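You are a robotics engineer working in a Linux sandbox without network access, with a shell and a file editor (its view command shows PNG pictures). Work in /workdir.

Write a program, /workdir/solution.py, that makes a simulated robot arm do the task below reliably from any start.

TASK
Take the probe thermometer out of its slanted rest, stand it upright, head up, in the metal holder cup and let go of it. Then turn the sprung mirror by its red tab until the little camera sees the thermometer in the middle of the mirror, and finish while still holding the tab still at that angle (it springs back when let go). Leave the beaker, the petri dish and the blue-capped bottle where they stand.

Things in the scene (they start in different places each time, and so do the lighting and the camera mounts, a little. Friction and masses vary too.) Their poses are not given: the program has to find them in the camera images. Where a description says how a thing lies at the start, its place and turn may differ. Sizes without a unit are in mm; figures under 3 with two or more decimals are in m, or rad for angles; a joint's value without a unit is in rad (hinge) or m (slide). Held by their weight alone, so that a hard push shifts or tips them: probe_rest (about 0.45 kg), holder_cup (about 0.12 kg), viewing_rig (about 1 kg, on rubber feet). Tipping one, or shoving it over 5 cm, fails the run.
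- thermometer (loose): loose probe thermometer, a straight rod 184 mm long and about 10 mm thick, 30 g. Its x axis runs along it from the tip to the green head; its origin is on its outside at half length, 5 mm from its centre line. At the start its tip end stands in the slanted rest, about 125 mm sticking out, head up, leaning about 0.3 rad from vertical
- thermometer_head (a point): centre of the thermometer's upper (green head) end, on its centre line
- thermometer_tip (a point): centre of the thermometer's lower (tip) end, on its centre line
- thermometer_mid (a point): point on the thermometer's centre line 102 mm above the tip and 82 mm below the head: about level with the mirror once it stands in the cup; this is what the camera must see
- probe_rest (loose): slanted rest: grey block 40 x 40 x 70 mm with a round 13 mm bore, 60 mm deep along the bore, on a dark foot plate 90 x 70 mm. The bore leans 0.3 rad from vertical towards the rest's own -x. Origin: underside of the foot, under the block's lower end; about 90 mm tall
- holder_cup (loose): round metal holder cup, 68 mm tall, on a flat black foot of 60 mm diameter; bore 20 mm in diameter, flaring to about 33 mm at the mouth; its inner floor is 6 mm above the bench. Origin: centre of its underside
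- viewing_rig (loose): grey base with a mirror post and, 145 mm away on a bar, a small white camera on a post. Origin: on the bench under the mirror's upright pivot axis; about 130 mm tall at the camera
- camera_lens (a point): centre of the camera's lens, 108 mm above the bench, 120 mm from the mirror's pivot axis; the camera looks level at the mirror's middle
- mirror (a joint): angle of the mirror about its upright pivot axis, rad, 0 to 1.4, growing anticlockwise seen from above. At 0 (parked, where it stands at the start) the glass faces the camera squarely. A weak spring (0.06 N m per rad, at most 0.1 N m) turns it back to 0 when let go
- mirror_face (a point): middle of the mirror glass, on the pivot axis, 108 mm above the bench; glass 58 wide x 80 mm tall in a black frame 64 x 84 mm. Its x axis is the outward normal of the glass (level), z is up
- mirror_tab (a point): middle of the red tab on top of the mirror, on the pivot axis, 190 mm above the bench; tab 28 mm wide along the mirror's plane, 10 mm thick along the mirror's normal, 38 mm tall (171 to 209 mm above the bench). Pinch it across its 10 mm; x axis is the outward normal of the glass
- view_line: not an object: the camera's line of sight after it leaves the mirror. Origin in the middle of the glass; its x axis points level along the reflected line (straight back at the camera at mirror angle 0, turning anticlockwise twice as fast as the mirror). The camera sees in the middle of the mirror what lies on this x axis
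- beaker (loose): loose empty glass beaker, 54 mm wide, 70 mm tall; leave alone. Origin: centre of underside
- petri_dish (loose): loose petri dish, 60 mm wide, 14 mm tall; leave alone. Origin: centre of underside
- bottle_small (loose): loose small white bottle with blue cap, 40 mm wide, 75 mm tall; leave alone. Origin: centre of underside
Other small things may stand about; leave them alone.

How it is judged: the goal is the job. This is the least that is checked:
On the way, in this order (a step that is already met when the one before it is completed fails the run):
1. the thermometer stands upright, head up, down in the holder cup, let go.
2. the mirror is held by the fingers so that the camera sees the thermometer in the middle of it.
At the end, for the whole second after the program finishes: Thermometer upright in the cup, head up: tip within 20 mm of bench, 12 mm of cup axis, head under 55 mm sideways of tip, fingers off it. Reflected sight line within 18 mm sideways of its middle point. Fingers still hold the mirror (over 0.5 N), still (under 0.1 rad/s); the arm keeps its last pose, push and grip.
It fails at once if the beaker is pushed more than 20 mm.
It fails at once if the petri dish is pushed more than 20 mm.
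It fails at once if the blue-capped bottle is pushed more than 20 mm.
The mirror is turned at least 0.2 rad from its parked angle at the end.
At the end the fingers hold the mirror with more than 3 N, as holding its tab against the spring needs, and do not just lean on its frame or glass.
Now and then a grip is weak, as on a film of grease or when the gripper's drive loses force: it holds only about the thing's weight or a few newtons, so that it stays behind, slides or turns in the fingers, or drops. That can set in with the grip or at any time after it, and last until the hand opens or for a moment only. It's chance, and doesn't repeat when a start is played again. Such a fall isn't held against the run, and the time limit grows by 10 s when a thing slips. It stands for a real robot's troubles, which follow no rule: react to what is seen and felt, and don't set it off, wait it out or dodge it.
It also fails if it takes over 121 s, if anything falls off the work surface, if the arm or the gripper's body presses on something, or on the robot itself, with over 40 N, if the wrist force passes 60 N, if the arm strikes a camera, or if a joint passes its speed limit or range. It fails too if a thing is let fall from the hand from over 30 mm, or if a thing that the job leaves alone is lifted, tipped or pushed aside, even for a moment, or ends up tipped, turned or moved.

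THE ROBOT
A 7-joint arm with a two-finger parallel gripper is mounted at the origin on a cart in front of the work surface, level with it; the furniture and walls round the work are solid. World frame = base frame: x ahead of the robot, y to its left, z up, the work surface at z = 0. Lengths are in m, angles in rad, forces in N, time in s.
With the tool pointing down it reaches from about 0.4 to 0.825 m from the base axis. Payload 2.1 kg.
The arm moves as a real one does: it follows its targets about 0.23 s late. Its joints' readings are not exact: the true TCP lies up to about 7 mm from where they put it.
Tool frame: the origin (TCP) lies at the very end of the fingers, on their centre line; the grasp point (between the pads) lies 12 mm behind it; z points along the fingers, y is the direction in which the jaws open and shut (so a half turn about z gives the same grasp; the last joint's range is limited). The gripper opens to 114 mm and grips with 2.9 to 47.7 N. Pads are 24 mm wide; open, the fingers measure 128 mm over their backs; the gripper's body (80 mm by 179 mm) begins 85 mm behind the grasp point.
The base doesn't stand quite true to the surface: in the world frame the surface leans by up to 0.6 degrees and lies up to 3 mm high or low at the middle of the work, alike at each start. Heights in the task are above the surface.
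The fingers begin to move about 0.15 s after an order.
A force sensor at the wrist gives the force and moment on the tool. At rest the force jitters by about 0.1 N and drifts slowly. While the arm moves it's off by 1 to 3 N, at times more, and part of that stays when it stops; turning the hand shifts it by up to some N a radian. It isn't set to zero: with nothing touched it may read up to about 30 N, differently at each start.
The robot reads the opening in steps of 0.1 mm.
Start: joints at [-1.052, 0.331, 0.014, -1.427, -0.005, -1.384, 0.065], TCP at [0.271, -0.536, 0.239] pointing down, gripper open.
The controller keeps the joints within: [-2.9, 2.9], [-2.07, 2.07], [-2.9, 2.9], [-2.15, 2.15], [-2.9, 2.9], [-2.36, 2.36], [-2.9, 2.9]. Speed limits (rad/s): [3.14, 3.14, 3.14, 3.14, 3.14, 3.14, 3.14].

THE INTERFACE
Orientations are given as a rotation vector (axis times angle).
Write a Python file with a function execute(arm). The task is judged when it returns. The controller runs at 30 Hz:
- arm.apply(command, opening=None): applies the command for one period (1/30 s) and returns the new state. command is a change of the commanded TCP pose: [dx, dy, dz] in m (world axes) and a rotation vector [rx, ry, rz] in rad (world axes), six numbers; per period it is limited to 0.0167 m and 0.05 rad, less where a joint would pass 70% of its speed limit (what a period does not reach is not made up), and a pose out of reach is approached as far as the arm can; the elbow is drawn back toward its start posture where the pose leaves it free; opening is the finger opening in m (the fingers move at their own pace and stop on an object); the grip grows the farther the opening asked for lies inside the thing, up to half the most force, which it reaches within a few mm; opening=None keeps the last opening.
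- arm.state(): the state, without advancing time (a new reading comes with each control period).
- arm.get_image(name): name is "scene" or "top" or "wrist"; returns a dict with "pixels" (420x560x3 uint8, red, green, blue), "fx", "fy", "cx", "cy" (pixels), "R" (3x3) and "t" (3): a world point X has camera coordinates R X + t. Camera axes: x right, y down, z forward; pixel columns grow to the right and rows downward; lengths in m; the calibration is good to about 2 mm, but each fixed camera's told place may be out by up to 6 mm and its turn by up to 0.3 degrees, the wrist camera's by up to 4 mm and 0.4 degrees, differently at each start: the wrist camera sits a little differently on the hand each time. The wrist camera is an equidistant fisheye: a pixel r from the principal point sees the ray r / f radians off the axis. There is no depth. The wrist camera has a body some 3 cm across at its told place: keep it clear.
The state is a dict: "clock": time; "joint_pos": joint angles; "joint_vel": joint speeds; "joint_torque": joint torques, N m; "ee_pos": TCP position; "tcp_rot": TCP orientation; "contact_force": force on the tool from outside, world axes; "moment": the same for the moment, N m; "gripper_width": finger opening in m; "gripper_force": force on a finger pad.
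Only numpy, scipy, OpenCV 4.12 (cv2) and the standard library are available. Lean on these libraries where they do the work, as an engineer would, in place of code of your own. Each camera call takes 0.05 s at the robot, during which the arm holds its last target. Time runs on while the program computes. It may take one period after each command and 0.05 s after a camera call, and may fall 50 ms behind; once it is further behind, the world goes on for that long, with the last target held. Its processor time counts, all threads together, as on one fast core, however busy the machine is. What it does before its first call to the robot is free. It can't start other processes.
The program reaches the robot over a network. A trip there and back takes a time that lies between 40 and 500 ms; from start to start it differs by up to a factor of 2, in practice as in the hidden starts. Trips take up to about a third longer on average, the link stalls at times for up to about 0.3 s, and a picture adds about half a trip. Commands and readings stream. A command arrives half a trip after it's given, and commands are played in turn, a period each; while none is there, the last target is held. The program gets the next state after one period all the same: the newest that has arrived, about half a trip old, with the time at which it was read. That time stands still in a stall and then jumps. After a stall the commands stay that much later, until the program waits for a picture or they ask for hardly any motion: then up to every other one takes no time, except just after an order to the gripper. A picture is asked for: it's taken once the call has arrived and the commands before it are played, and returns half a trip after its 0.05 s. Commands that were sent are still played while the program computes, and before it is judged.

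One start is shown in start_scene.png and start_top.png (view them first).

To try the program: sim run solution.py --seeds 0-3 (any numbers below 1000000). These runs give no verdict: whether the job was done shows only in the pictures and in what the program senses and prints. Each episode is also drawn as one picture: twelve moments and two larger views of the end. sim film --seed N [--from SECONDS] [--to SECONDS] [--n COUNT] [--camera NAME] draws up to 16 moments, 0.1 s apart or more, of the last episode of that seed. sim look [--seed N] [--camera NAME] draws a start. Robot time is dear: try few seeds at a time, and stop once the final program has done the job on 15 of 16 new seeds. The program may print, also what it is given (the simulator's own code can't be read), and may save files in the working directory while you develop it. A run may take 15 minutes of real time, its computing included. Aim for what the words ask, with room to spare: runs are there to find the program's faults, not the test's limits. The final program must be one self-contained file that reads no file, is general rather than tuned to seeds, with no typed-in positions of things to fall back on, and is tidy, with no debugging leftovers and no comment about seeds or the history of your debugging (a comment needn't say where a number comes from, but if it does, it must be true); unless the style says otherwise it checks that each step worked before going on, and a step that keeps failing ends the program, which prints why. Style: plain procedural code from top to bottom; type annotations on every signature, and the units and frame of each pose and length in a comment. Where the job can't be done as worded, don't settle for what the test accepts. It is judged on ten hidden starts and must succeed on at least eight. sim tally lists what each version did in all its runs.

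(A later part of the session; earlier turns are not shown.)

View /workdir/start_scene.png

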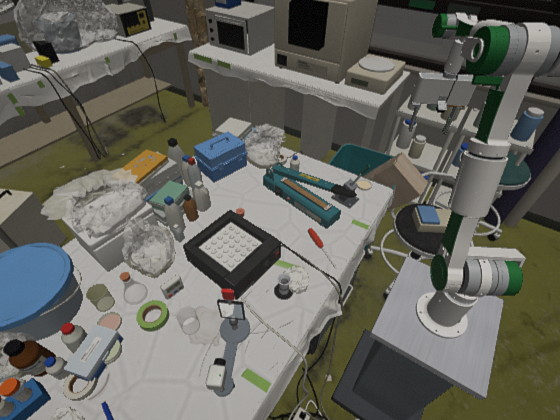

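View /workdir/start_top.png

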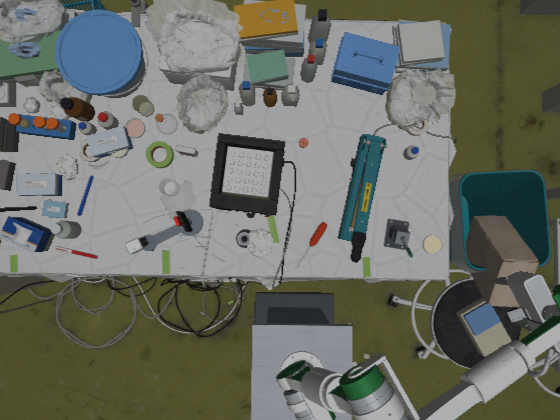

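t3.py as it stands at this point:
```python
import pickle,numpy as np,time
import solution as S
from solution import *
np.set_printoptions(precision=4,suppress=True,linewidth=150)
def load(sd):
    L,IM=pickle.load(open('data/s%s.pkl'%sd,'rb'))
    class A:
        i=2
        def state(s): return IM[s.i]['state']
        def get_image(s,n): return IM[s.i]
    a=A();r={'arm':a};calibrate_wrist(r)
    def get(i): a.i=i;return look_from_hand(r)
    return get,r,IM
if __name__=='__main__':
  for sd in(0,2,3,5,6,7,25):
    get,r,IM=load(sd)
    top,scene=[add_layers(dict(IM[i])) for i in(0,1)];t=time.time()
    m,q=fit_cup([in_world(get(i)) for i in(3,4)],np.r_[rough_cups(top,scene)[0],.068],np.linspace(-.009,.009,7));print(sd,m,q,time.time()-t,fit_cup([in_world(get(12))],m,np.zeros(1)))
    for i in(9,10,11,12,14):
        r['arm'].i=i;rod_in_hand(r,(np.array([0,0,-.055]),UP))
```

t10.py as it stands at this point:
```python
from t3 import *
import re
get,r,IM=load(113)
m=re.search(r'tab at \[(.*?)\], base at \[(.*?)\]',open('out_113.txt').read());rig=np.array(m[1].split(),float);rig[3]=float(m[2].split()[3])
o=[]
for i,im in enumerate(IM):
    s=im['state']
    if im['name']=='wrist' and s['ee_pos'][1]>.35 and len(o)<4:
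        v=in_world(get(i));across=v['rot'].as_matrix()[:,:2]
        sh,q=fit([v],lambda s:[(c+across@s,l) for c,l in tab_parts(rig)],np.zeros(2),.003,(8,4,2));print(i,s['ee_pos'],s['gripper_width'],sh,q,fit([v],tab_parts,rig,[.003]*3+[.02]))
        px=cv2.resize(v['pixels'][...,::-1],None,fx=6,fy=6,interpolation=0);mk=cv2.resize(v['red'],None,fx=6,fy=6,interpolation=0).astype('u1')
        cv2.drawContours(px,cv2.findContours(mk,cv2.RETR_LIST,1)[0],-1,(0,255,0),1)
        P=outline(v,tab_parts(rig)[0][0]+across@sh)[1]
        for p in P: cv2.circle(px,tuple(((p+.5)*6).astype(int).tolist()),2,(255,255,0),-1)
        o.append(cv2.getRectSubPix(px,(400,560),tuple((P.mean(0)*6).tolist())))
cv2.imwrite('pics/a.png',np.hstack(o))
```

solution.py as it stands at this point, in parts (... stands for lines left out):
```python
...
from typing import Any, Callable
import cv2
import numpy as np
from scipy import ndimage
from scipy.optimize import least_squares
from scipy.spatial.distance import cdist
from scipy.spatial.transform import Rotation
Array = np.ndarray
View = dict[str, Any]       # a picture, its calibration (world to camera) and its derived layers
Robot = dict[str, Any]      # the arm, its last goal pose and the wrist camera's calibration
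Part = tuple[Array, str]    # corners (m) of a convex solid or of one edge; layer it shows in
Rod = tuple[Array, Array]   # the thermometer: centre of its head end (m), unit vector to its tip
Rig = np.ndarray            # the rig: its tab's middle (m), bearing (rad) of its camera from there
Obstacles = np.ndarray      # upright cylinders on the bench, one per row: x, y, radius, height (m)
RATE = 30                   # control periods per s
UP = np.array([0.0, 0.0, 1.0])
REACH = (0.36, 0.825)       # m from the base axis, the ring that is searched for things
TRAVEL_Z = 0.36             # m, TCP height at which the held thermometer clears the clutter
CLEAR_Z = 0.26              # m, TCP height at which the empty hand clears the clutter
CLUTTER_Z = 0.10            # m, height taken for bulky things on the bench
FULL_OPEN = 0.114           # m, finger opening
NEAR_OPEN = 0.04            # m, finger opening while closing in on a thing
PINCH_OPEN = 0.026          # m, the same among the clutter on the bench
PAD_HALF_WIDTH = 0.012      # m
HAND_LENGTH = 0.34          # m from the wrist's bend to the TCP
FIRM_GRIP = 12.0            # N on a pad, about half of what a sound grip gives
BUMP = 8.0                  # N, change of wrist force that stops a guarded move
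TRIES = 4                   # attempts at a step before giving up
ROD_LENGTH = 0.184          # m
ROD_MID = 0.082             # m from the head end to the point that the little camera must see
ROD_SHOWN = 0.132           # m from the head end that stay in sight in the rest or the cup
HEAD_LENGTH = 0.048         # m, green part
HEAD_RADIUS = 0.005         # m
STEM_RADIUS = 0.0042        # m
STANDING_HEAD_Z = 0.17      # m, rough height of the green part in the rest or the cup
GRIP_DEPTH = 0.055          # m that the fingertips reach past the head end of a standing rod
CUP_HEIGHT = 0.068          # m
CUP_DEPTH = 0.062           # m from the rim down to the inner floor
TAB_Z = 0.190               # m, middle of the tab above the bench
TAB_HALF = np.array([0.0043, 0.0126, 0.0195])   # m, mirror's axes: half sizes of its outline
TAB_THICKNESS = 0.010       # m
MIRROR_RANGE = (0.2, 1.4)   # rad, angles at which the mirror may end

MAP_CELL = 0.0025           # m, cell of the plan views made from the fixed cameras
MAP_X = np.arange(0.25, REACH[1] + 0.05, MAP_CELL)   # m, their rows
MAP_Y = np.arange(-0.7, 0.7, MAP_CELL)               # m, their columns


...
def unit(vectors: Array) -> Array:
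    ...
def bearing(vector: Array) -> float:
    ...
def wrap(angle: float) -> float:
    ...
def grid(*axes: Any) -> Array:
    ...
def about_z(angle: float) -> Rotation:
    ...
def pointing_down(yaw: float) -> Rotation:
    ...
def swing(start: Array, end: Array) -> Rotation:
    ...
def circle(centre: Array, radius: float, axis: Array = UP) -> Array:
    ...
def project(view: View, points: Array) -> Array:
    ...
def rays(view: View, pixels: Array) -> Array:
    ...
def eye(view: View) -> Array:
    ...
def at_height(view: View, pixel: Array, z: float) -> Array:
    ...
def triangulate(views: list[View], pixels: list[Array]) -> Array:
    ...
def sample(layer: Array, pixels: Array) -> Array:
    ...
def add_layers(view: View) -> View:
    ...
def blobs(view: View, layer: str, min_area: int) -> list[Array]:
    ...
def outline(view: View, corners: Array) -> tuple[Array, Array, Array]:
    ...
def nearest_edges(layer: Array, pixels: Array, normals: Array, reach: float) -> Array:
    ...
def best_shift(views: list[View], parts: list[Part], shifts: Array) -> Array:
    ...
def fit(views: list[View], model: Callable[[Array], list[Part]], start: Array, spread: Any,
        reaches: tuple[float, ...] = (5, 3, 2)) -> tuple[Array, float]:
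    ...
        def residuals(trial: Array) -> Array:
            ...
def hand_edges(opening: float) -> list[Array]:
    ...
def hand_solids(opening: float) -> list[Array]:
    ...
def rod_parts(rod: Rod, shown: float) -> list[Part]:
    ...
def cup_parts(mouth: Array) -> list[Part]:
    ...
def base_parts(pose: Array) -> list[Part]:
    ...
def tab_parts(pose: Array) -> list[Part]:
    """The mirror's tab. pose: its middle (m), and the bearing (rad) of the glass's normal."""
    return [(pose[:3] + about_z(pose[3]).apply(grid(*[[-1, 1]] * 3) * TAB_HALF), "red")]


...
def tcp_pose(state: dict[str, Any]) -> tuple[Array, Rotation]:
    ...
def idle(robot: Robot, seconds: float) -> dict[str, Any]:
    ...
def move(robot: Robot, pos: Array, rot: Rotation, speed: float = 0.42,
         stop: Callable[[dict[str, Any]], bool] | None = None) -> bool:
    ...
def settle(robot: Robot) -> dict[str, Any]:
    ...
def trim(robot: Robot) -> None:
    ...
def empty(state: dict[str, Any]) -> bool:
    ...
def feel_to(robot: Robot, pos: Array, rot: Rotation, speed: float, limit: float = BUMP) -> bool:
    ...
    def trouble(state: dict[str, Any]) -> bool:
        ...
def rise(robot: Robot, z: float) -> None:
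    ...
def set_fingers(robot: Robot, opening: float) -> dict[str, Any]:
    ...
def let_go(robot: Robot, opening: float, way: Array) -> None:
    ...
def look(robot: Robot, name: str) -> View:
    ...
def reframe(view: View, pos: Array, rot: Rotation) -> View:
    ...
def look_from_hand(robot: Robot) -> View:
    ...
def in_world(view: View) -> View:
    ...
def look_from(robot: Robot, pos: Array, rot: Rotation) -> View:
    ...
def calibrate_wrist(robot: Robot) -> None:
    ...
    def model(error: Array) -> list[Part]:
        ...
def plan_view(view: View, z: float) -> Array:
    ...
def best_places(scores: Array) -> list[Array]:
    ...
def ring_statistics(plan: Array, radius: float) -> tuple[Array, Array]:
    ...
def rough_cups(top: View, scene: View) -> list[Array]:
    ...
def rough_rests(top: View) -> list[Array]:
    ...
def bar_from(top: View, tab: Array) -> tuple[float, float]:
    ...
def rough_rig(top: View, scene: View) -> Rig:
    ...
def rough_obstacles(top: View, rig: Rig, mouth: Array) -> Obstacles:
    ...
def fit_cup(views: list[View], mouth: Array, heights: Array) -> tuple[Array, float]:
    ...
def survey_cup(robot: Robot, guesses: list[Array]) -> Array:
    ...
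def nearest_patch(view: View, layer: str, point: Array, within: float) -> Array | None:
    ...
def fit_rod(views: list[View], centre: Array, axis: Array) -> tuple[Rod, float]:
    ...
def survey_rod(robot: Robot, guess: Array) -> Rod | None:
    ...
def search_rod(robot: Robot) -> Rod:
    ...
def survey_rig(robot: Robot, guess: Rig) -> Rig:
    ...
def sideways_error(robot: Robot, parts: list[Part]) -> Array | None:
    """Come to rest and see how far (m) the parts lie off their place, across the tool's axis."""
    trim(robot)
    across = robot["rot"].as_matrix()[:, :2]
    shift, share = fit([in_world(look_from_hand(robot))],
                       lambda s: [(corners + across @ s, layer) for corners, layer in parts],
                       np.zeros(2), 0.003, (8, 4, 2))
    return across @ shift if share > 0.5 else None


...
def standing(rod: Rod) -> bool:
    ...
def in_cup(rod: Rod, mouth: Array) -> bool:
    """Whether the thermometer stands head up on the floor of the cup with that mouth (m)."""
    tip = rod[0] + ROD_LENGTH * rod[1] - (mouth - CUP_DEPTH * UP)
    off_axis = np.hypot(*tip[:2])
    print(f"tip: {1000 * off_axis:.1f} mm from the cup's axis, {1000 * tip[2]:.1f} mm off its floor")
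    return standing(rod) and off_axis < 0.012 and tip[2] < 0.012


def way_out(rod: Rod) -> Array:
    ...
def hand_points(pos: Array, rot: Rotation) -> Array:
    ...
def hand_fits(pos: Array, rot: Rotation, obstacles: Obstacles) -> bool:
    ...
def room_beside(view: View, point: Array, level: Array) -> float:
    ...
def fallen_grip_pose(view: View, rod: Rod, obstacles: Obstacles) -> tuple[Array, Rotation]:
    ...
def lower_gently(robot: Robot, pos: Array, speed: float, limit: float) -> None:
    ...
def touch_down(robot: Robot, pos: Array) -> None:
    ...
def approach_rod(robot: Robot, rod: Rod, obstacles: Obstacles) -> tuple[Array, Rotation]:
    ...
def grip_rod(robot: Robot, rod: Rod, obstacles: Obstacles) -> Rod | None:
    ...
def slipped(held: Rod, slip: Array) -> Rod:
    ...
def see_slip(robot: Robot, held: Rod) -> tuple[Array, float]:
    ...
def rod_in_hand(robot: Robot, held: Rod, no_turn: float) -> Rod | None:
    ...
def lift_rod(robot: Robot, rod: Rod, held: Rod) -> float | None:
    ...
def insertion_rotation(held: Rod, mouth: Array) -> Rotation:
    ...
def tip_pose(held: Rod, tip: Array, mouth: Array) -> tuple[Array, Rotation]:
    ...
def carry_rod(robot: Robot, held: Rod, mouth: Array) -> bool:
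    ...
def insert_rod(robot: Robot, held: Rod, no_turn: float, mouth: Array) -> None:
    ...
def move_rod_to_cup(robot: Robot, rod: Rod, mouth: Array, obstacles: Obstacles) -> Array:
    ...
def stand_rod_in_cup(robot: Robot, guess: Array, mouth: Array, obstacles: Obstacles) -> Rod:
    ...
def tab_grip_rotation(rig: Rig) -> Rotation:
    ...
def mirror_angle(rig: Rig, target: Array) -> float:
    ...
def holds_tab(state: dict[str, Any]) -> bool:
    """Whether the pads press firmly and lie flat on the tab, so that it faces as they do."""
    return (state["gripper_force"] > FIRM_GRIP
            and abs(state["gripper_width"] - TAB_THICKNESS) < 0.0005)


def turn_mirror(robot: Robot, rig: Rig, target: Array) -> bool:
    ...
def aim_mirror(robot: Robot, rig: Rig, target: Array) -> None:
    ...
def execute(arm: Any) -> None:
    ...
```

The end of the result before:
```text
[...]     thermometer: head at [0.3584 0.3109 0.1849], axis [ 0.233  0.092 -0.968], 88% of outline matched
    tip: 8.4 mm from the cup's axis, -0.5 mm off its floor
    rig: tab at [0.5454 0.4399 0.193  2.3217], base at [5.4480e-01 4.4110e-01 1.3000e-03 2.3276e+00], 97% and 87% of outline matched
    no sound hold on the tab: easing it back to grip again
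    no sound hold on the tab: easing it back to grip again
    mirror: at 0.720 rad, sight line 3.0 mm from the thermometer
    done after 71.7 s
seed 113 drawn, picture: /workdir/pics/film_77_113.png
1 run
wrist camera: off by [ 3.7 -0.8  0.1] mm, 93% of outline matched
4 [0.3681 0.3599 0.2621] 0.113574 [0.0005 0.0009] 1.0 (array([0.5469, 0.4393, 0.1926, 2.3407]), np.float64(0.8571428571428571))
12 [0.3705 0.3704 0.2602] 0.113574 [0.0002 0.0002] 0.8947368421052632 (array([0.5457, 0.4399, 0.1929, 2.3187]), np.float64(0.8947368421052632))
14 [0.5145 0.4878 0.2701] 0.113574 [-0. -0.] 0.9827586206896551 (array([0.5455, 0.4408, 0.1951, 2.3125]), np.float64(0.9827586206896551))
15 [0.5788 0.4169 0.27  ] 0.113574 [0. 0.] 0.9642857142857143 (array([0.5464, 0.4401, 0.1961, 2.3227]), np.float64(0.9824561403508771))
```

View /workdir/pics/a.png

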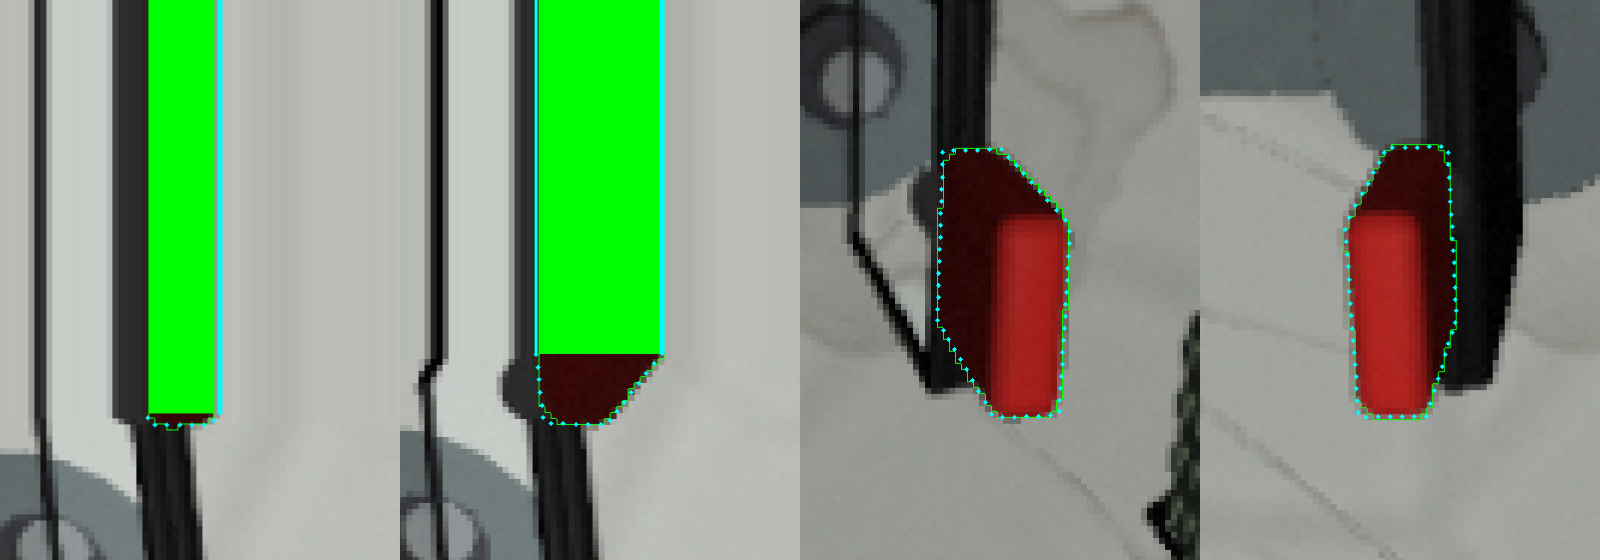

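```bash
cd /workdir; sed -i "s/s\['ee_pos'\]\[1\]>.35 and len/i>=16 and len/" t10.py; python3 t10.py; cat > t11.py <<'E'
from t3 import *
import io,contextlib
# pre-grasp match on the other recorded runs
for sd in (0,2,3,4,5,6,7,25,26,113):
  with contextlib.redirect_stdout(io.StringIO()):
    get,r,IM=load(sd);top,scene=[add_layers(dict(IM[i])) for i in(0,1)]
    j=[i for i,m in enumerate(IM) if m['name']=='wrist' and .215<m['state']['ee_pos'][2]<.235 and m['state']['ee_pos'][1]>.33 and m['state']['gripper_width']>.03][0]
    it=iter((j-2,j-1));S.look_from=lambda *a:in_world(get(next(it)));S.rise=lambda *a:None;rig=survey_rig(r,rough_rig(top,scene))
  v=in_world(get(j));across=v['rot'].as_matrix()[:,:2]
  print(sd,fit([v],lambda s:[(c+across@s,l) for c,l in tab_parts(rig)],np.zeros(2),.003,(8,4,2)))
  def m(p): return [(p[:3]+about_z(rig[3]).apply(grid(*[[-1,1]]*3)*p[3:]),'red')]
  print('    ',fit([in_world(get(k)) for k in(j-2,j-1,j)],m,np.r_[rig[:3],TAB_HALF],.002)[0]-np.r_[rig[:3],0,0,0])
E
python3 t11.py
```

View /workdir/pics/a.png

```text
wrist camera: off by [ 3.7 -0.8  0.1] mm, 93% of outline matched
16 [0.5454 0.4399 0.2282] 0.04002 [ 0.0003 -0.0001] 0.35 (array([0.5466, 0.4416, 0.1985, 2.2822]), np.float64(0.6333333333333333))
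17 [0.5454 0.4398 0.2282] 0.04002 [ 0.0003 -0.0001] 0.38333333333333336 (array([0.5467, 0.4417, 0.199 , 2.2839]), np.float64(0.6333333333333333))
18 [0.5453 0.4398 0.2282] 0.04002 [0.0003 0.    ] 0.6 (array([0.5464, 0.4411, 0.1967, 2.2941]), np.float64(0.6833333333333333))
19 [0.5453 0.4404 0.1802] 0.009936 [0.0014 0.0011] 0.1 (array([0.5446, 0.4417, 0.1922, 2.4048]), np.float64(0.17391304347826086))
0 (array([ 0.0002, -0.0003]), np.float64(0.6666666666666666))
     [-0.0001  0.     -0.0002  0.0046  0.0128  0.0191]
2 (array([ 0.0001, -0.0003]), np.float64(0.6333333333333333))
     [-0.0001  0.0001  0.0001  0.0046  0.0126  0.019 ]
3 (array([ 0.0001, -0.0001]), np.float64(0.7666666666666667))
     [-0.0001  0.      0.0002  0.0046  0.0127  0.0185]
4 (array([ 0.0004, -0.0002]), np.float64(0.7))
     [-0.0001  0.0001 -0.0001  0.0046  0.0125  0.0193]
5 (array([ 0.0002, -0.0001]), np.float64(0.9166666666666666))
     [-0.      0.0001  0.0001  0.0046  0.0127  0.0189]
6 (array([ 0.0003, -0.0001]), np.float64(0.5))
     [-0.0001 -0.     -0.0001  0.0046  0.0128  0.0188]
7 (array([ 0.0002, -0.0003]), np.float64(0.6666666666666666))
     [-0.      0.     -0.      0.0046  0.0129  0.0188]
25 (array([ 0.0001, -0.0001]), np.float64(0.7))
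     [-0.0001 -0.0001 -0.0001  0.0048  0.0131  0.0179]
26 (array([ 0.0004, -0.0002]), np.float64(0.48333333333333334))
     [-0.      0.     -0.0002  0.0047  0.0129  0.0189]
113 (array([ 0.0004, -0.0001]), np.float64(0.35))
     [-0.0001 -0.     -0.0003  0.0047  0.0128  0.0189]
```

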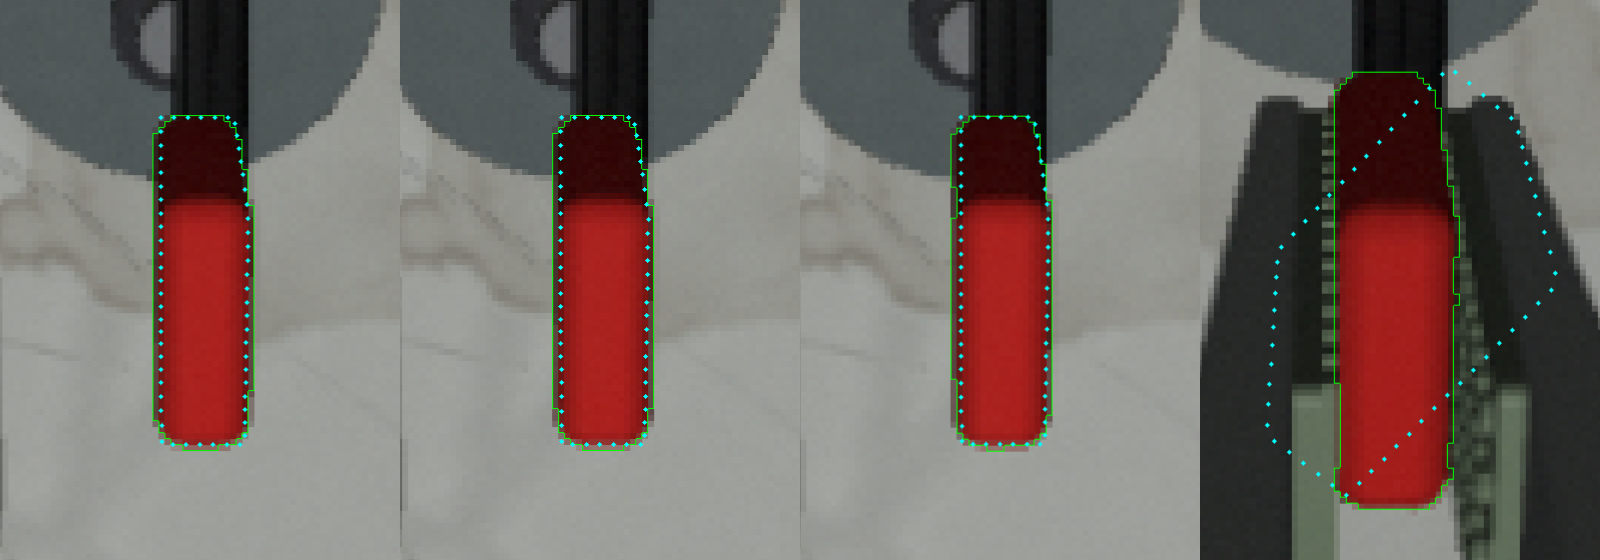

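```bash
cd /workdir; python3 - <<'E'
import re
s=open('solution.py').read()
def rep(a,b):
    global s
    assert s.count(a)==1,(a,s.count(a));s=s.replace(a,b)
i=s.index('TAB_HALF =');j=s.index('MIRROR_RANGE =')
s=s[:i]+'''TAB_SIZE = np.array([0.010, 0.028, 0.038])   # m along the glass's normal, across it and up
TAB_BEVEL = 0.0015          # m cut off its edges, which stands in for their rounding
'''+s[j:]
rep('''    return [(pose[:3] + about_z(pose[3]).apply(grid(*[[-1, 1]] * 3) * TAB_HALF), "red")]''','''    corners = grid(*[[-1, 1]] * 3)[:, None] * (TAB_SIZE / 2 - TAB_BEVEL * (1 - np.eye(3)))
    return [(pose[:3] + about_z(pose[3]).apply(corners.reshape(-1, 3)), "red")]''')
rep("- TAB_THICKNESS)","- TAB_SIZE[0])")
rep('''    return across @ shift if share > 0.5 else None''','''    print(f"close look: {1000 * np.linalg.norm(shift):.1f} mm off, {share:.0%} of outline matched")
    return across @ shift if share > 0.35 else None''')
rep('''mm from the cup's axis, {1000 * tip[2]:.1f} mm off its floor")''','''mm off the cup's axis, {1000 * tip[2]:.1f} mm off its floor")''')
open('solution.py','w').write(s)
E
awk 'length>100{print FNR": "length}' solution.py
cat > t11.py <<'E'
from t3 import *
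import io,contextlib,re
for sd in (0,2,3,4,5,6,7,25,26,113):
  out=[]
  with contextlib.redirect_stdout(io.StringIO()): get,r,IM=load(sd)
  top,scene=[add_layers(dict(IM[i])) for i in(0,1)];g=rough_rig(top,scene)
  j=[i for i,m in enumerate(IM) if m['name']=='wrist' and .215<m['state']['ee_pos'][2]<.235 and m['state']['ee_pos'][1]>.33 and m['state']['gripper_width']>.03][0]
  S.rise=S.trim=lambda *a:None;S.look_from=lambda *a:in_world(get(next(it)))
  for b in(.001,.0015,.002):
    S.TAB_BEVEL=b;f=io.StringIO()
    with contextlib.redirect_stdout(f):
      it=iter((j-2,j-1));rig=survey_rig(r,g);r['rot']=get(j)['rot'];sideways_error(r,tab_parts(rig))
    out.append((round(float(rig[2]),4),re.findall(r'[\d.]+ mm|\d+%',f.getvalue())))
  f=io.StringIO()
  with contextlib.redirect_stdout(f):
    it=iter((5,6,7));rod=survey_rod(r,np.r_[rough_rests(top)[0],.17]);r['rot']=get(8)['rot'];sideways_error(r,rod_parts(rod,ROD_SHOWN)[:1])
  print(sd,*out,'rod',re.findall(r'[\d.]+ mm|\d+%',f.getvalue()))
E
python3 t11.py | tr -d "'"
```

```text
0 (0.1917, [86%, 86%, 0.5 mm, 80%]) (0.1921, [97%, 86%, 0.3 mm, 100%]) (0.1926, [100%, 86%, 0.3 mm, 100%]) rod [89%, 0.9 mm, 100%]
2 (0.1917, [81%, 87%, 0.5 mm, 85%]) (0.1922, [92%, 86%, 0.5 mm, 90%]) (0.1927, [96%, 86%, 0.4 mm, 98%]) rod [90%, 0.9 mm, 100%]
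3 (0.1915, [77%, 90%, 0.2 mm, 85%]) (0.192, [86%, 90%, 0.3 mm, 90%]) (0.1926, [99%, 90%, 0.2 mm, 100%]) rod [92%, 1.2 mm, 100%]
4 (0.1916, [69%, 83%, 0.3 mm, 87%]) (0.192, [86%, 84%, 0.3 mm, 92%]) (0.1926, [99%, 84%, 0.2 mm, 100%]) rod [91%, 1.0 mm, 100%]
5 (0.1912, [85%, 89%, 0.2 mm, 82%]) (0.1917, [94%, 88%, 0.2 mm, 93%]) (0.1923, [99%, 88%, 0.2 mm, 100%]) rod [90%, 1.1 mm, 100%]
6 (0.1911, [81%, 85%, 0.3 mm, 87%]) (0.1917, [91%, 85%, 0.3 mm, 93%]) (0.1922, [99%, 85%, 0.3 mm, 100%]) rod [93%, 0.5 mm, 100%]
7 (0.1919, [78%, 86%, 0.2 mm, 87%]) (0.1925, [94%, 86%, 0.2 mm, 90%]) (0.1931, [99%, 86%, 0.1 mm, 98%]) rod [92%, 0.6 mm, 100%]
25 (0.1917, [86%, 83%, 0.2 mm, 83%]) (0.192, [97%, 83%, 0.2 mm, 93%]) (0.1925, [100%, 84%, 0.1 mm, 100%]) rod [90%, 0.6 mm, 100%]
26 (0.192, [85%, 85%, 0.4 mm, 85%]) (0.1925, [97%, 85%, 0.4 mm, 92%]) (0.1929, [99%, 85%, 0.3 mm, 100%]) rod [93%, 1.3 mm, 100%]
113 (0.1918, [83%, 88%, 0.4 mm, 85%]) (0.1923, [91%, 87%, 0.3 mm, 92%]) (0.1929, [99%, 88%, 0.3 mm, 100%]) rod [91%, 0.7 mm, 100%]
```

```bash
cd /workdir; sed -i 's/^TAB_BEVEL = 0.0015 /TAB_BEVEL = 0.002  /; s/if share > 0.35 else None/if share > 0.5 else None/' solution.py; grep -n "TAB_BEVEL =\|share > 0.5 else" solution.py; sim run solution.py --seeds 200-207 > f3.txt; grep -v "wrist camera\|drawn\|printed\|rig:\|cup: \|thermometer: head" f3.txt
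```

```text
53:TAB_BEVEL = 0.002           # m cut off its edges, which stands in for their rounding
680:    return across @ shift if share > 0.5 else None
seed 200: ran (68.71 s, 0.69 s of it while the program computed)
  peaks (forces smoothed over 0.04 s; joint_speed as a share of its limit): {'wrist_N': 6.12, 'joint_speed': 0.39}
    close look: 1.2 mm off, 100% of outline matched
    in hand: slid 0.0 mm, turned -0.003 rad, 92% of outline matched
    in hand: slid 0.3 mm, turned 0.003 rad, 89% of outline matched
    tip: 7.0 mm off the cup's axis, -2.1 mm off its floor
    close look: 0.3 mm off, 100% of outline matched
    mirror: at 0.445 rad, sight line 1.2 mm from the thermometer
    done after 67.1 s
seed 201: ran (64.3 s, 0.42 s of it while the program computed)
  peaks (forces smoothed over 0.04 s; joint_speed as a share of its limit): {'wrist_N': 6.72, 'joint_speed': 0.39}
    close look: 0.8 mm off, 100% of outline matched
    in hand: slid 0.8 mm, turned -0.008 rad, 89% of outline matched
    in hand: slid 0.3 mm, turned 0.005 rad, 95% of outline matched
    tip: 7.8 mm off the cup's axis, -1.6 mm off its floor
    close look: 0.2 mm off, 100% of outline matched
    mirror: at 0.823 rad, sight line 2.2 mm from the thermometer
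    done after 62.7 s
seed 202: ran (68.5 s, 0.53 s of it while the program computed)
  peaks (forces smoothed over 0.04 s; joint_speed as a share of its limit): {'wrist_N': 5.68, 'joint_speed': 0.33}
    close look: 1.4 mm off, 98% of outline matched
    in hand: slid 2.0 mm, turned 0.000 rad, 100% of outline matched
    in hand: slid 1.8 mm, turned 0.007 rad, 97% of outline matched
    tip: 6.4 mm off the cup's axis, -1.7 mm off its floor
    close look: 0.3 mm off, 100% of outline matched
    mirror: at 0.935 rad, sight line 0.9 mm from the thermometer
    done after 66.9 s
seed 203: ran (77.44 s, 0.74 s of it while the program computed)
  peaks (forces smoothed over 0.04 s; joint_speed as a share of its limit): {'wrist_N': 6.62, 'joint_speed': 0.39}
    close look: 1.0 mm off, 100% of outline matched
    in hand: slid 1.6 mm, turned 0.002 rad, 80% of outline matched
    in hand: slid 1.7 mm, turned 0.004 rad, 80% of outline matched
    tip: 7.7 mm off the cup's axis, -1.7 mm off its floor
    close look: 0.5 mm off, 98% of outline matched
    mirror: at 1.137 rad, sight line 1.6 mm from the thermometer
    done after 75.8 s
seed 204: ran (67.51 s, 0.57 s of it while the program computed)
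  peaks (forces smoothed over 0.04 s; joint_speed as a share of its limit): {'wrist_N': 7.23, 'joint_speed': 0.35}
    close look: 1.2 mm off, 100% of outline matched
    in hand: slid 1.1 mm, turned 0.002 rad, 95% of outline matched
    in hand: slid 1.3 mm, turned 0.010 rad, 89% of outline matched
    tip: 7.4 mm off the cup's axis, -1.4 mm off its floor
    close look: 0.2 mm off, 100% of outline matched
    mirror: at 1.148 rad, sight line 0.9 mm from the thermometer
    done after 65.9 s
seed 205: ran (61.33 s, 0.47 s of it while the program computed)
  peaks (forces smoothed over 0.04 s; joint_speed as a share of its limit): {'wrist_N': 6.51, 'joint_speed': 0.34}
    close look: 1.1 mm off, 100% of outline matched
    in hand: slid 1.6 mm, turned 0.011 rad, 100% of outline matched
    in hand: slid 1.7 mm, turned 0.008 rad, 100% of outline matched
    tip: 7.1 mm off the cup's axis, -2.3 mm off its floor
    close look: 0.2 mm off, 100% of outline matched
    mirror: at 0.555 rad, sight line 1.3 mm from the thermometer
    done after 59.8 s
seed 206: ran (61.08 s, 0.49 s of it while the program computed)
  peaks (forces smoothed over 0.04 s; joint_speed as a share of its limit): {'wrist_N': 6.72, 'joint_speed': 0.36}
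    close look: 0.6 mm off, 100% of outline matched
    in hand: slid 1.0 mm, turned 0.004 rad, 81% of outline matched
    in hand: slid 0.9 mm, turned 0.018 rad, 92% of outline matched
    tip: 7.6 mm off the cup's axis, -0.0 mm off its floor
    close look: 0.1 mm off, 100% of outline matched
    mirror: at 0.605 rad, sight line 2.9 mm from the thermometer
    done after 59.6 s
seed 207: ran (104.82 s, 0.45 s of it while the program computed)
  peaks (forces smoothed over 0.04 s; joint_speed as a share of its limit): {'wrist_N': 6.23, 'joint_speed': 0.35}
    close look: 1.6 mm off, 100% of outline matched
    poor grip: 0.0101 m, 4.2 N
    tip: 597.0 mm off the cup's axis, 13.7 mm off its floor
    close look: 1.6 mm off, 100% of outline matched
    in hand: slid 9.6 mm, turned 0.032 rad, 100% of outline matched
    the thermometer slips or sticks: putting it back
    tip: 598.5 mm off the cup's axis, 13.9 mm off its floor
    close look: 1.5 mm off, 100% of outline matched
    in hand: slid 1.9 mm, turned 0.009 rad, 100% of outline matched
    in hand: slid 1.8 mm, turned 0.012 rad, 97% of outline matched
    tip: 6.6 mm off the cup's axis, -1.3 mm off its floor
    close look: 0.3 mm off, 100% of outline matched
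    mirror: at 0.804 rad, sight line 1.8 mm from the thermometer
    done after 103.2 s
8 run
```

```bash
cd /workdir; sim run solution.py --seeds 208-215 > f4.txt; grep -v "wrist camera\|drawn\|printed\|rig:\|cup: \|thermometer: head" f4.txt; python3 - <<'E'
import re,cv2,numpy as np
T=open('f3.txt').read()+open('f4.txt').read()
f=re.findall(r'picture: (\S+)',T)
o=[]
for p in f:
    a=cv2.imread(p);o.append(np.hstack([a[675+30:675+330,140:440],a[675+130:675+350,600+90:600+310].repeat(1,0)[:220].copy() if 0 else cv2.resize(a[675+130:675+350,690:910],(300,300))]))
cv2.imwrite('pics/a.png',np.vstack([np.hstack(o[i:i+3]+[o[0]*0]*(3-len(o[i:i+3]))) for i in range(0,16,3)]))
z=[float(m.split()[2]) for m in re.findall(r'axis \[(.*?)\], \S+ of outline matched\s+tip: \d\.\d mm',T)]
print(len(z),[round(184*(1-c*c)**.5) for c in z])
E
sim tally solution.py | tail -2
```

View /workdir/pics/a.png

```text
seed 208: ran (68.7 s, 0.51 s of it while the program computed)
  peaks (forces smoothed over 0.04 s; joint_speed as a share of its limit): {'wrist_N': 7.37, 'joint_speed': 0.36}
    close look: 1.4 mm off, 100% of outline matched
    in hand: slid 1.8 mm, turned 0.006 rad, 89% of outline matched
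    in hand: slid 1.5 mm, turned 0.020 rad, 89% of outline matched
    tip: 8.9 mm off the cup's axis, -1.7 mm off its floor
    close look: 0.3 mm off, 98% of outline matched
    mirror: at 0.897 rad, sight line 2.0 mm from the thermometer
    done after 67.0 s
seed 209: ran (64.91 s, 0.47 s of it while the program computed)
  peaks (forces smoothed over 0.04 s; joint_speed as a share of its limit): {'wrist_N': 7.1, 'joint_speed': 0.36}
    close look: 1.2 mm off, 100% of outline matched
    in hand: slid 0.6 mm, turned 0.005 rad, 100% of outline matched
    in hand: slid 0.9 mm, turned 0.012 rad, 97% of outline matched
    tip: 7.8 mm off the cup's axis, -1.5 mm off its floor
    close look: 0.3 mm off, 98% of outline matched
    mirror: at 0.804 rad, sight line 2.3 mm from the thermometer
    done after 63.3 s
seed 210: ran (68.37 s, 0.44 s of it while the program computed)
  peaks (forces smoothed over 0.04 s; joint_speed as a share of its limit): {'wrist_N': 5.65, 'joint_speed': 0.38}
    close look: 0.7 mm off, 100% of outline matched
    in hand: slid -0.2 mm, turned 0.012 rad, 77% of outline matched
    in hand: slid 0.1 mm, turned 0.024 rad, 77% of outline matched
    tip: 7.4 mm off the cup's axis, -0.7 mm off its floor
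    close look: 0.3 mm off, 100% of outline matched
    mirror: at 0.781 rad, sight line 0.6 mm from the thermometer
    done after 66.6 s
seed 211: ran (67.21 s, 0.56 s of it while the program computed)
  peaks (forces smoothed over 0.04 s; joint_speed as a share of its limit): {'wrist_N': 5.17, 'joint_speed': 0.36}
    close look: 1.7 mm off, 100% of outline matched
    in hand: slid 1.7 mm, turned 0.019 rad, 97% of outline matched
    in hand: slid 1.3 mm, turned 0.029 rad, 97% of outline matched
    tip: 6.9 mm off the cup's axis, -2.6 mm off its floor
    close look: 0.4 mm off, 100% of outline matched
    mirror: at 1.102 rad, sight line 0.1 mm from the thermometer
    done after 65.6 s
seed 212: ran (63.18 s, 0.47 s of it while the program computed)
  peaks (forces smoothed over 0.04 s; joint_speed as a share of its limit): {'wrist_N': 6.45, 'joint_speed': 0.31}
    close look: 1.4 mm off, 100% of outline matched
    in hand: slid 1.6 mm, turned 0.018 rad, 95% of outline matched
    in hand: slid 2.3 mm, turned 0.006 rad, 87% of outline matched
    tip: 7.4 mm off the cup's axis, -2.6 mm off its floor
    close look: 0.2 mm off, 100% of outline matched
    mirror: at 0.633 rad, sight line 3.5 mm from the thermometer
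    done after 61.7 s
seed 213: ran (66.03 s, 0.49 s of it while the program computed)
  peaks (forces smoothed over 0.04 s; joint_speed as a share of its limit): {'wrist_N': 7.22, 'joint_speed': 0.38}
    close look: 0.8 mm off, 100% of outline matched
    in hand: slid 1.2 mm, turned 0.008 rad, 86% of outline matched
    in hand: slid 1.2 mm, turned 0.019 rad, 84% of outline matched
    tip: 8.9 mm off the cup's axis, -0.5 mm off its floor
    close look: 0.1 mm off, 98% of outline matched
    mirror: at 1.009 rad, sight line 1.5 mm from the thermometer
    done after 64.4 s
seed 214: ran (65.53 s, 0.53 s of it while the program computed)
  peaks (forces smoothed over 0.04 s; joint_speed as a share of its limit): {'wrist_N': 7.52, 'joint_speed': 0.37}
    close look: 0.8 mm off, 100% of outline matched
    in hand: slid 0.4 mm, turned -0.011 rad, 86% of outline matched
    in hand: slid 1.4 mm, turned -0.014 rad, 81% of outline matched
    tip: 6.2 mm off the cup's axis, -1.0 mm off its floor
    close look: 0.0 mm off, 100% of outline matched
    mirror: at 0.905 rad, sight line 1.7 mm from the thermometer
    done after 63.9 s
seed 215: ran (68.5 s, 0.49 s of it while the program computed)
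  peaks (forces smoothed over 0.04 s; joint_speed as a share of its limit): {'wrist_N': 6.76, 'joint_speed': 0.34}
    close look: 1.3 mm off, 100% of outline matched
    in hand: slid 2.3 mm, turned 0.009 rad, 97% of outline matched
    in hand: slid 1.8 mm, turned 0.020 rad, 89% of outline matched
    tip: 8.6 mm off the cup's axis, -1.9 mm off its floor
    close look: 0.3 mm off, 100% of outline matched
    mirror: at 0.762 rad, sight line 1.8 mm from the thermometer
    done after 66.8 s
8 run
16 [42, 44, 42, 44, 43, 42, 44, 42, 46, 45, 45, 44, 45, 46, 42, 47]
version 13, dev.py: 1 runs, on seeds 113; peak wrist force 7 N, highest fall 1 mm, largest shift of a thing to be left alone 0 mm
version 14, solution.py as it stands: 16 runs, on seeds 200-215; peak wrist force 8 N, highest fall 4 mm, largest shift of a thing to be left alone 6 mm
```

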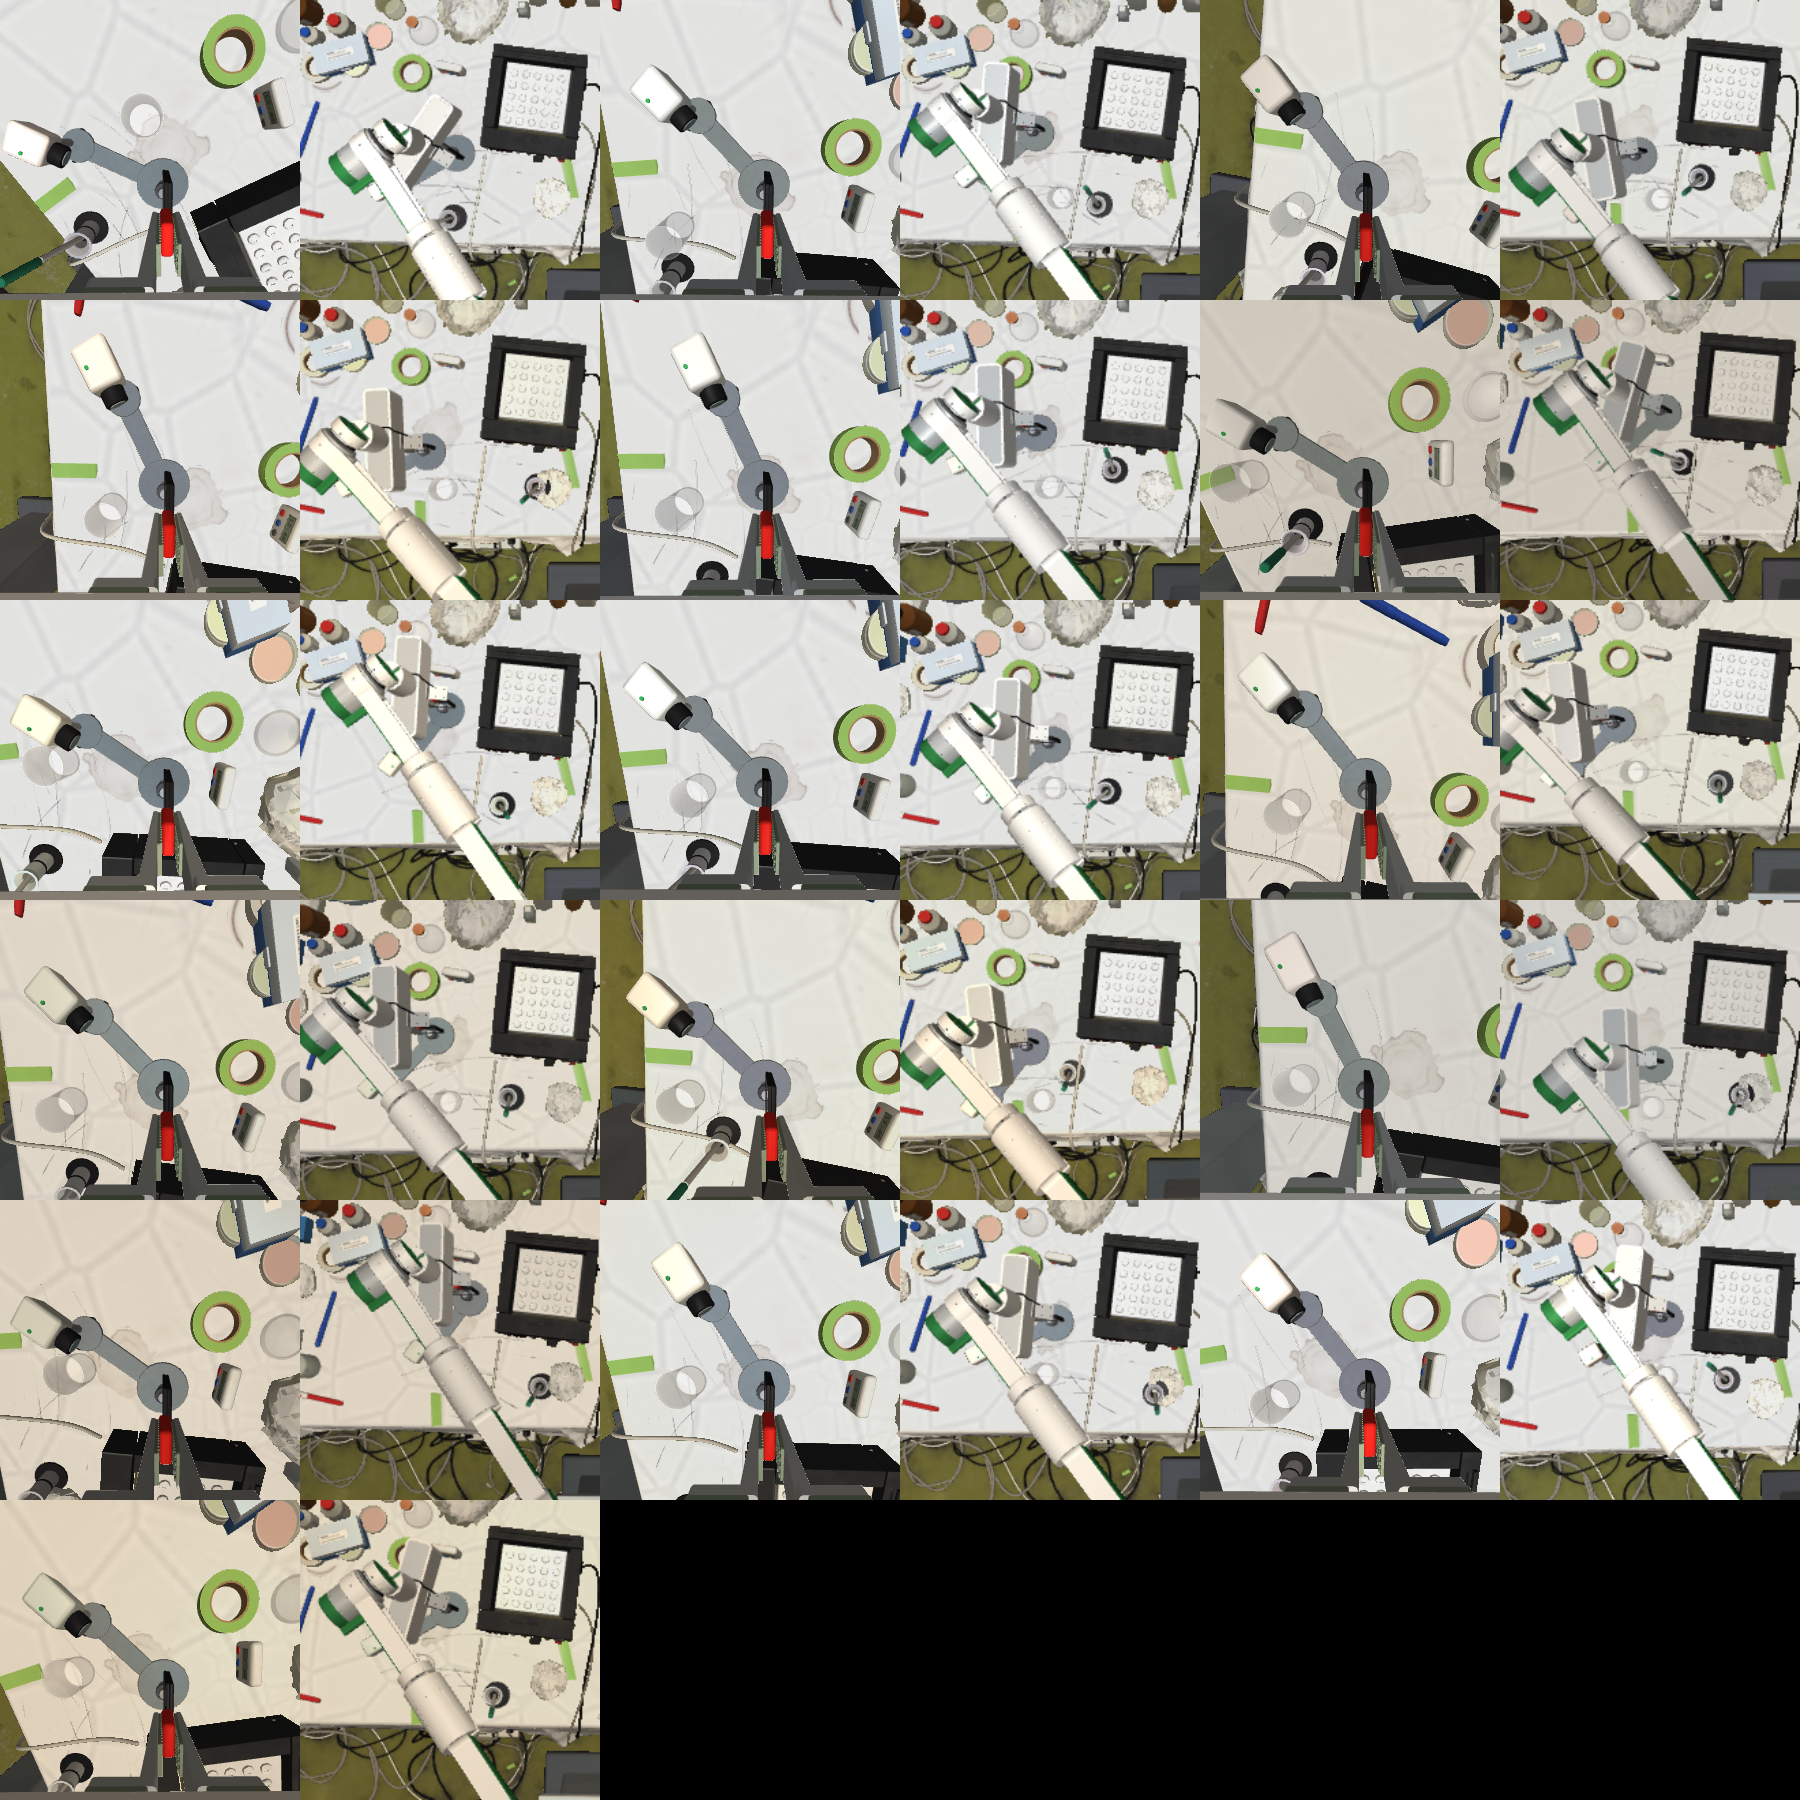

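```bash
cd /workdir; cat > t12.py <<'E'
import subprocess,re,cv2,numpy as np
T=open('f3.txt').read()+open('f4.txt').read()
o=[]
for sd,t in re.findall(r'seed (\d+): ran \(([\d.]+)',T):
    p=subprocess.run(f'sim film --seed {sd} --from 0 --to {t} --n 2 --camera top',shell=True,capture_output=True,text=True).stdout.split()[-1]
    a=cv2.imread(p);cv2.imwrite(f'pics/fl_{sd}.png',a)
print(a.shape)
E
python3 t12.py
```

```text
(450, 1200, 3)
```

```bash
cd /workdir; python3 - <<'E'
import cv2,numpy as np
o=[]
for sd in range(200,216):
    a=cv2.imread(f'pics/fl_{sd}.png').astype(int);A,B=a[:,:600],a[:,600:1200]
    d=np.abs(A-B).max(2);v=(A*.6).astype('u1');v[d>14]=(0,0,255)
    o.append(cv2.putText(cv2.resize(v[140:310,120:500],None,fx=1.5,fy=1.5,interpolation=0),str(sd),(5,20),0,.7,(0,255,255),2))
o+=[o[0]*0]*2
cv2.imwrite('pics/a.png',np.vstack([np.hstack(o[i:i+3]) for i in range(0,18,3)]))
E
```

View /workdir/pics/a.png

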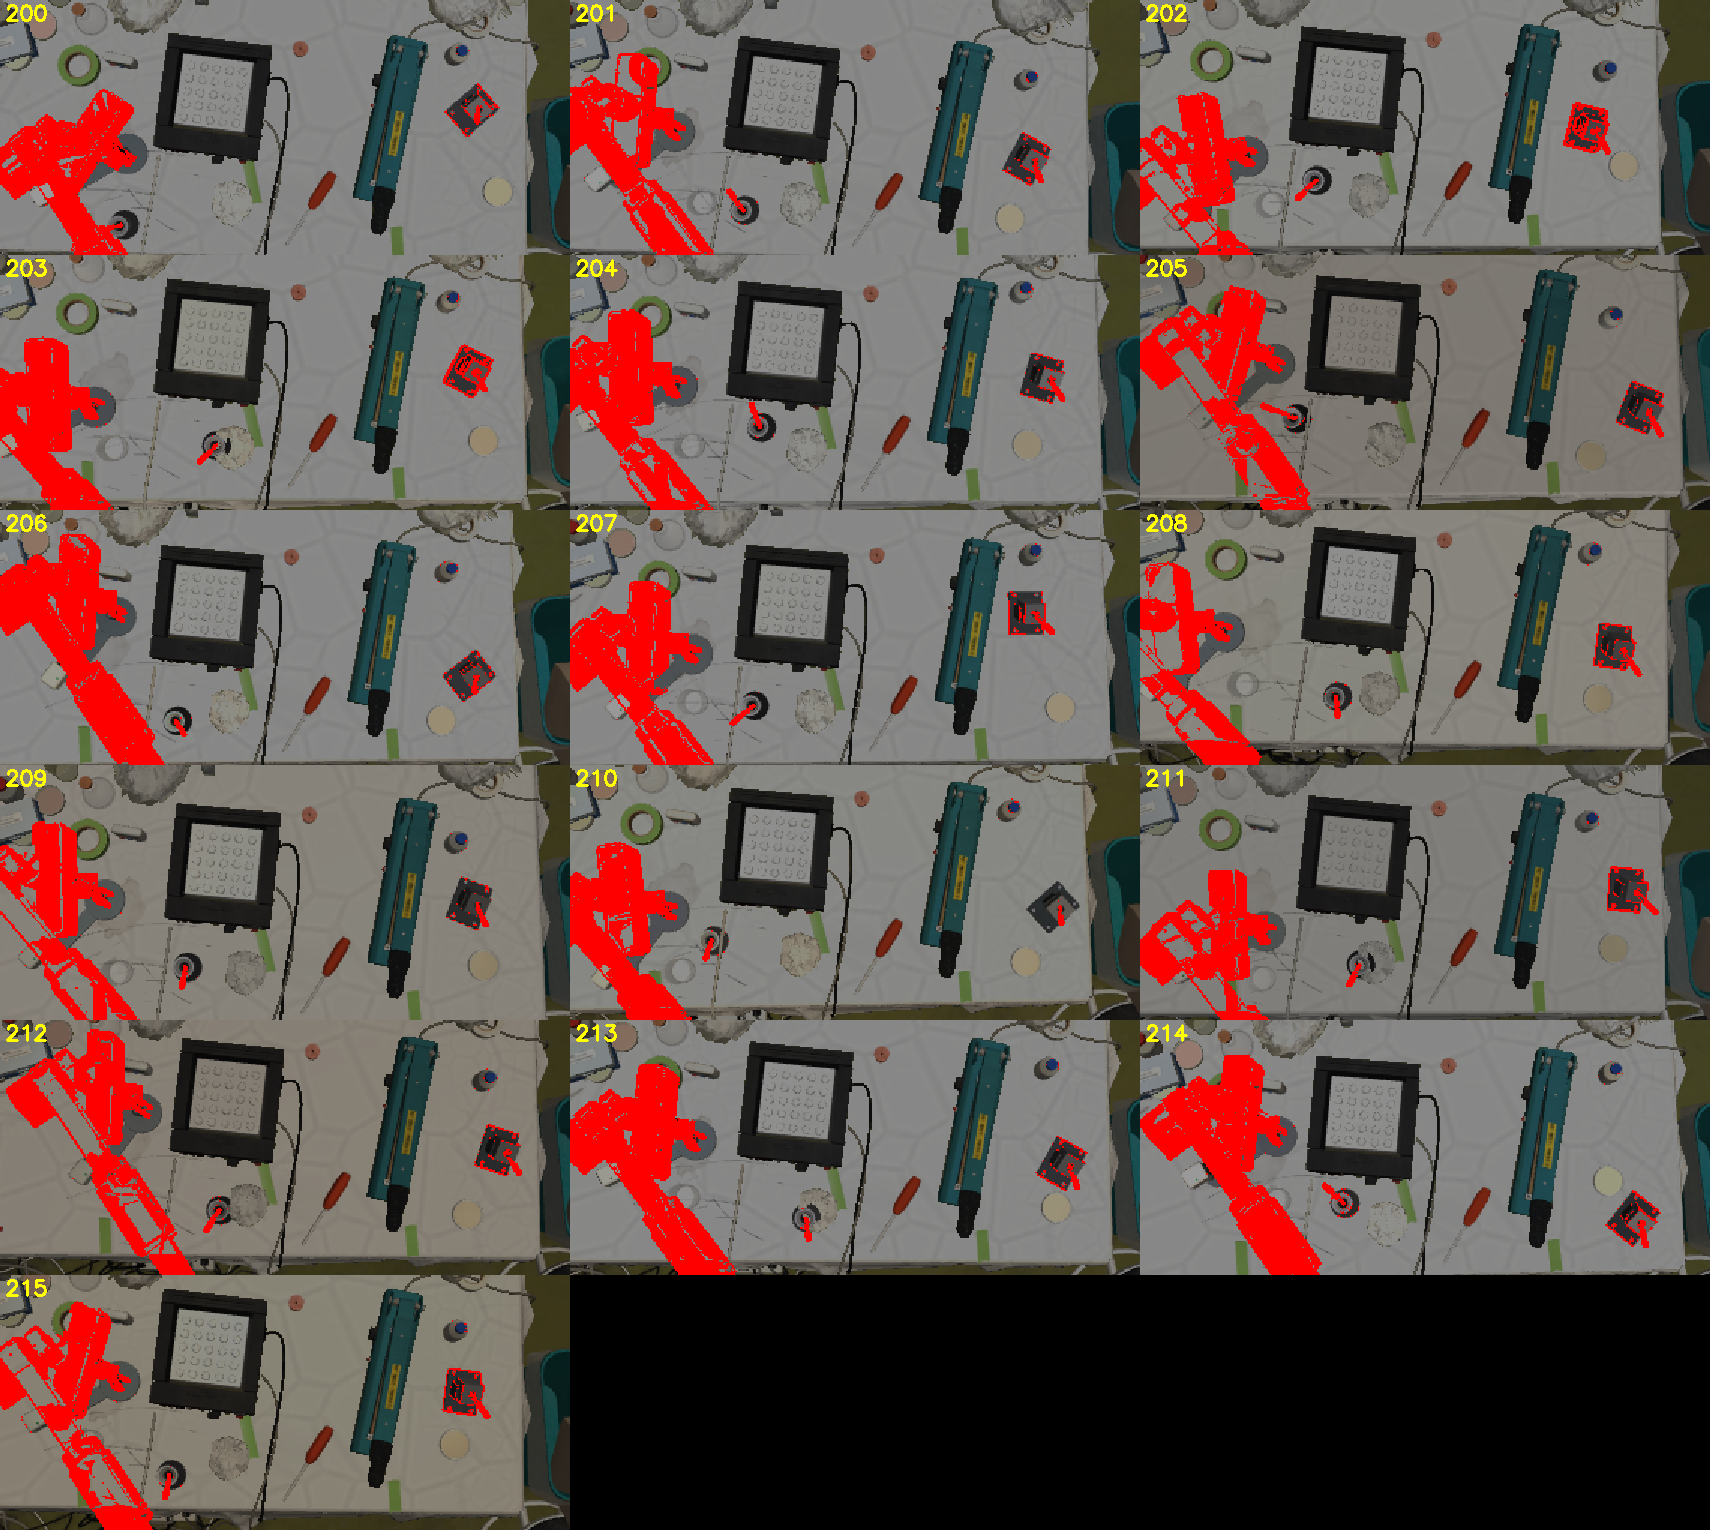

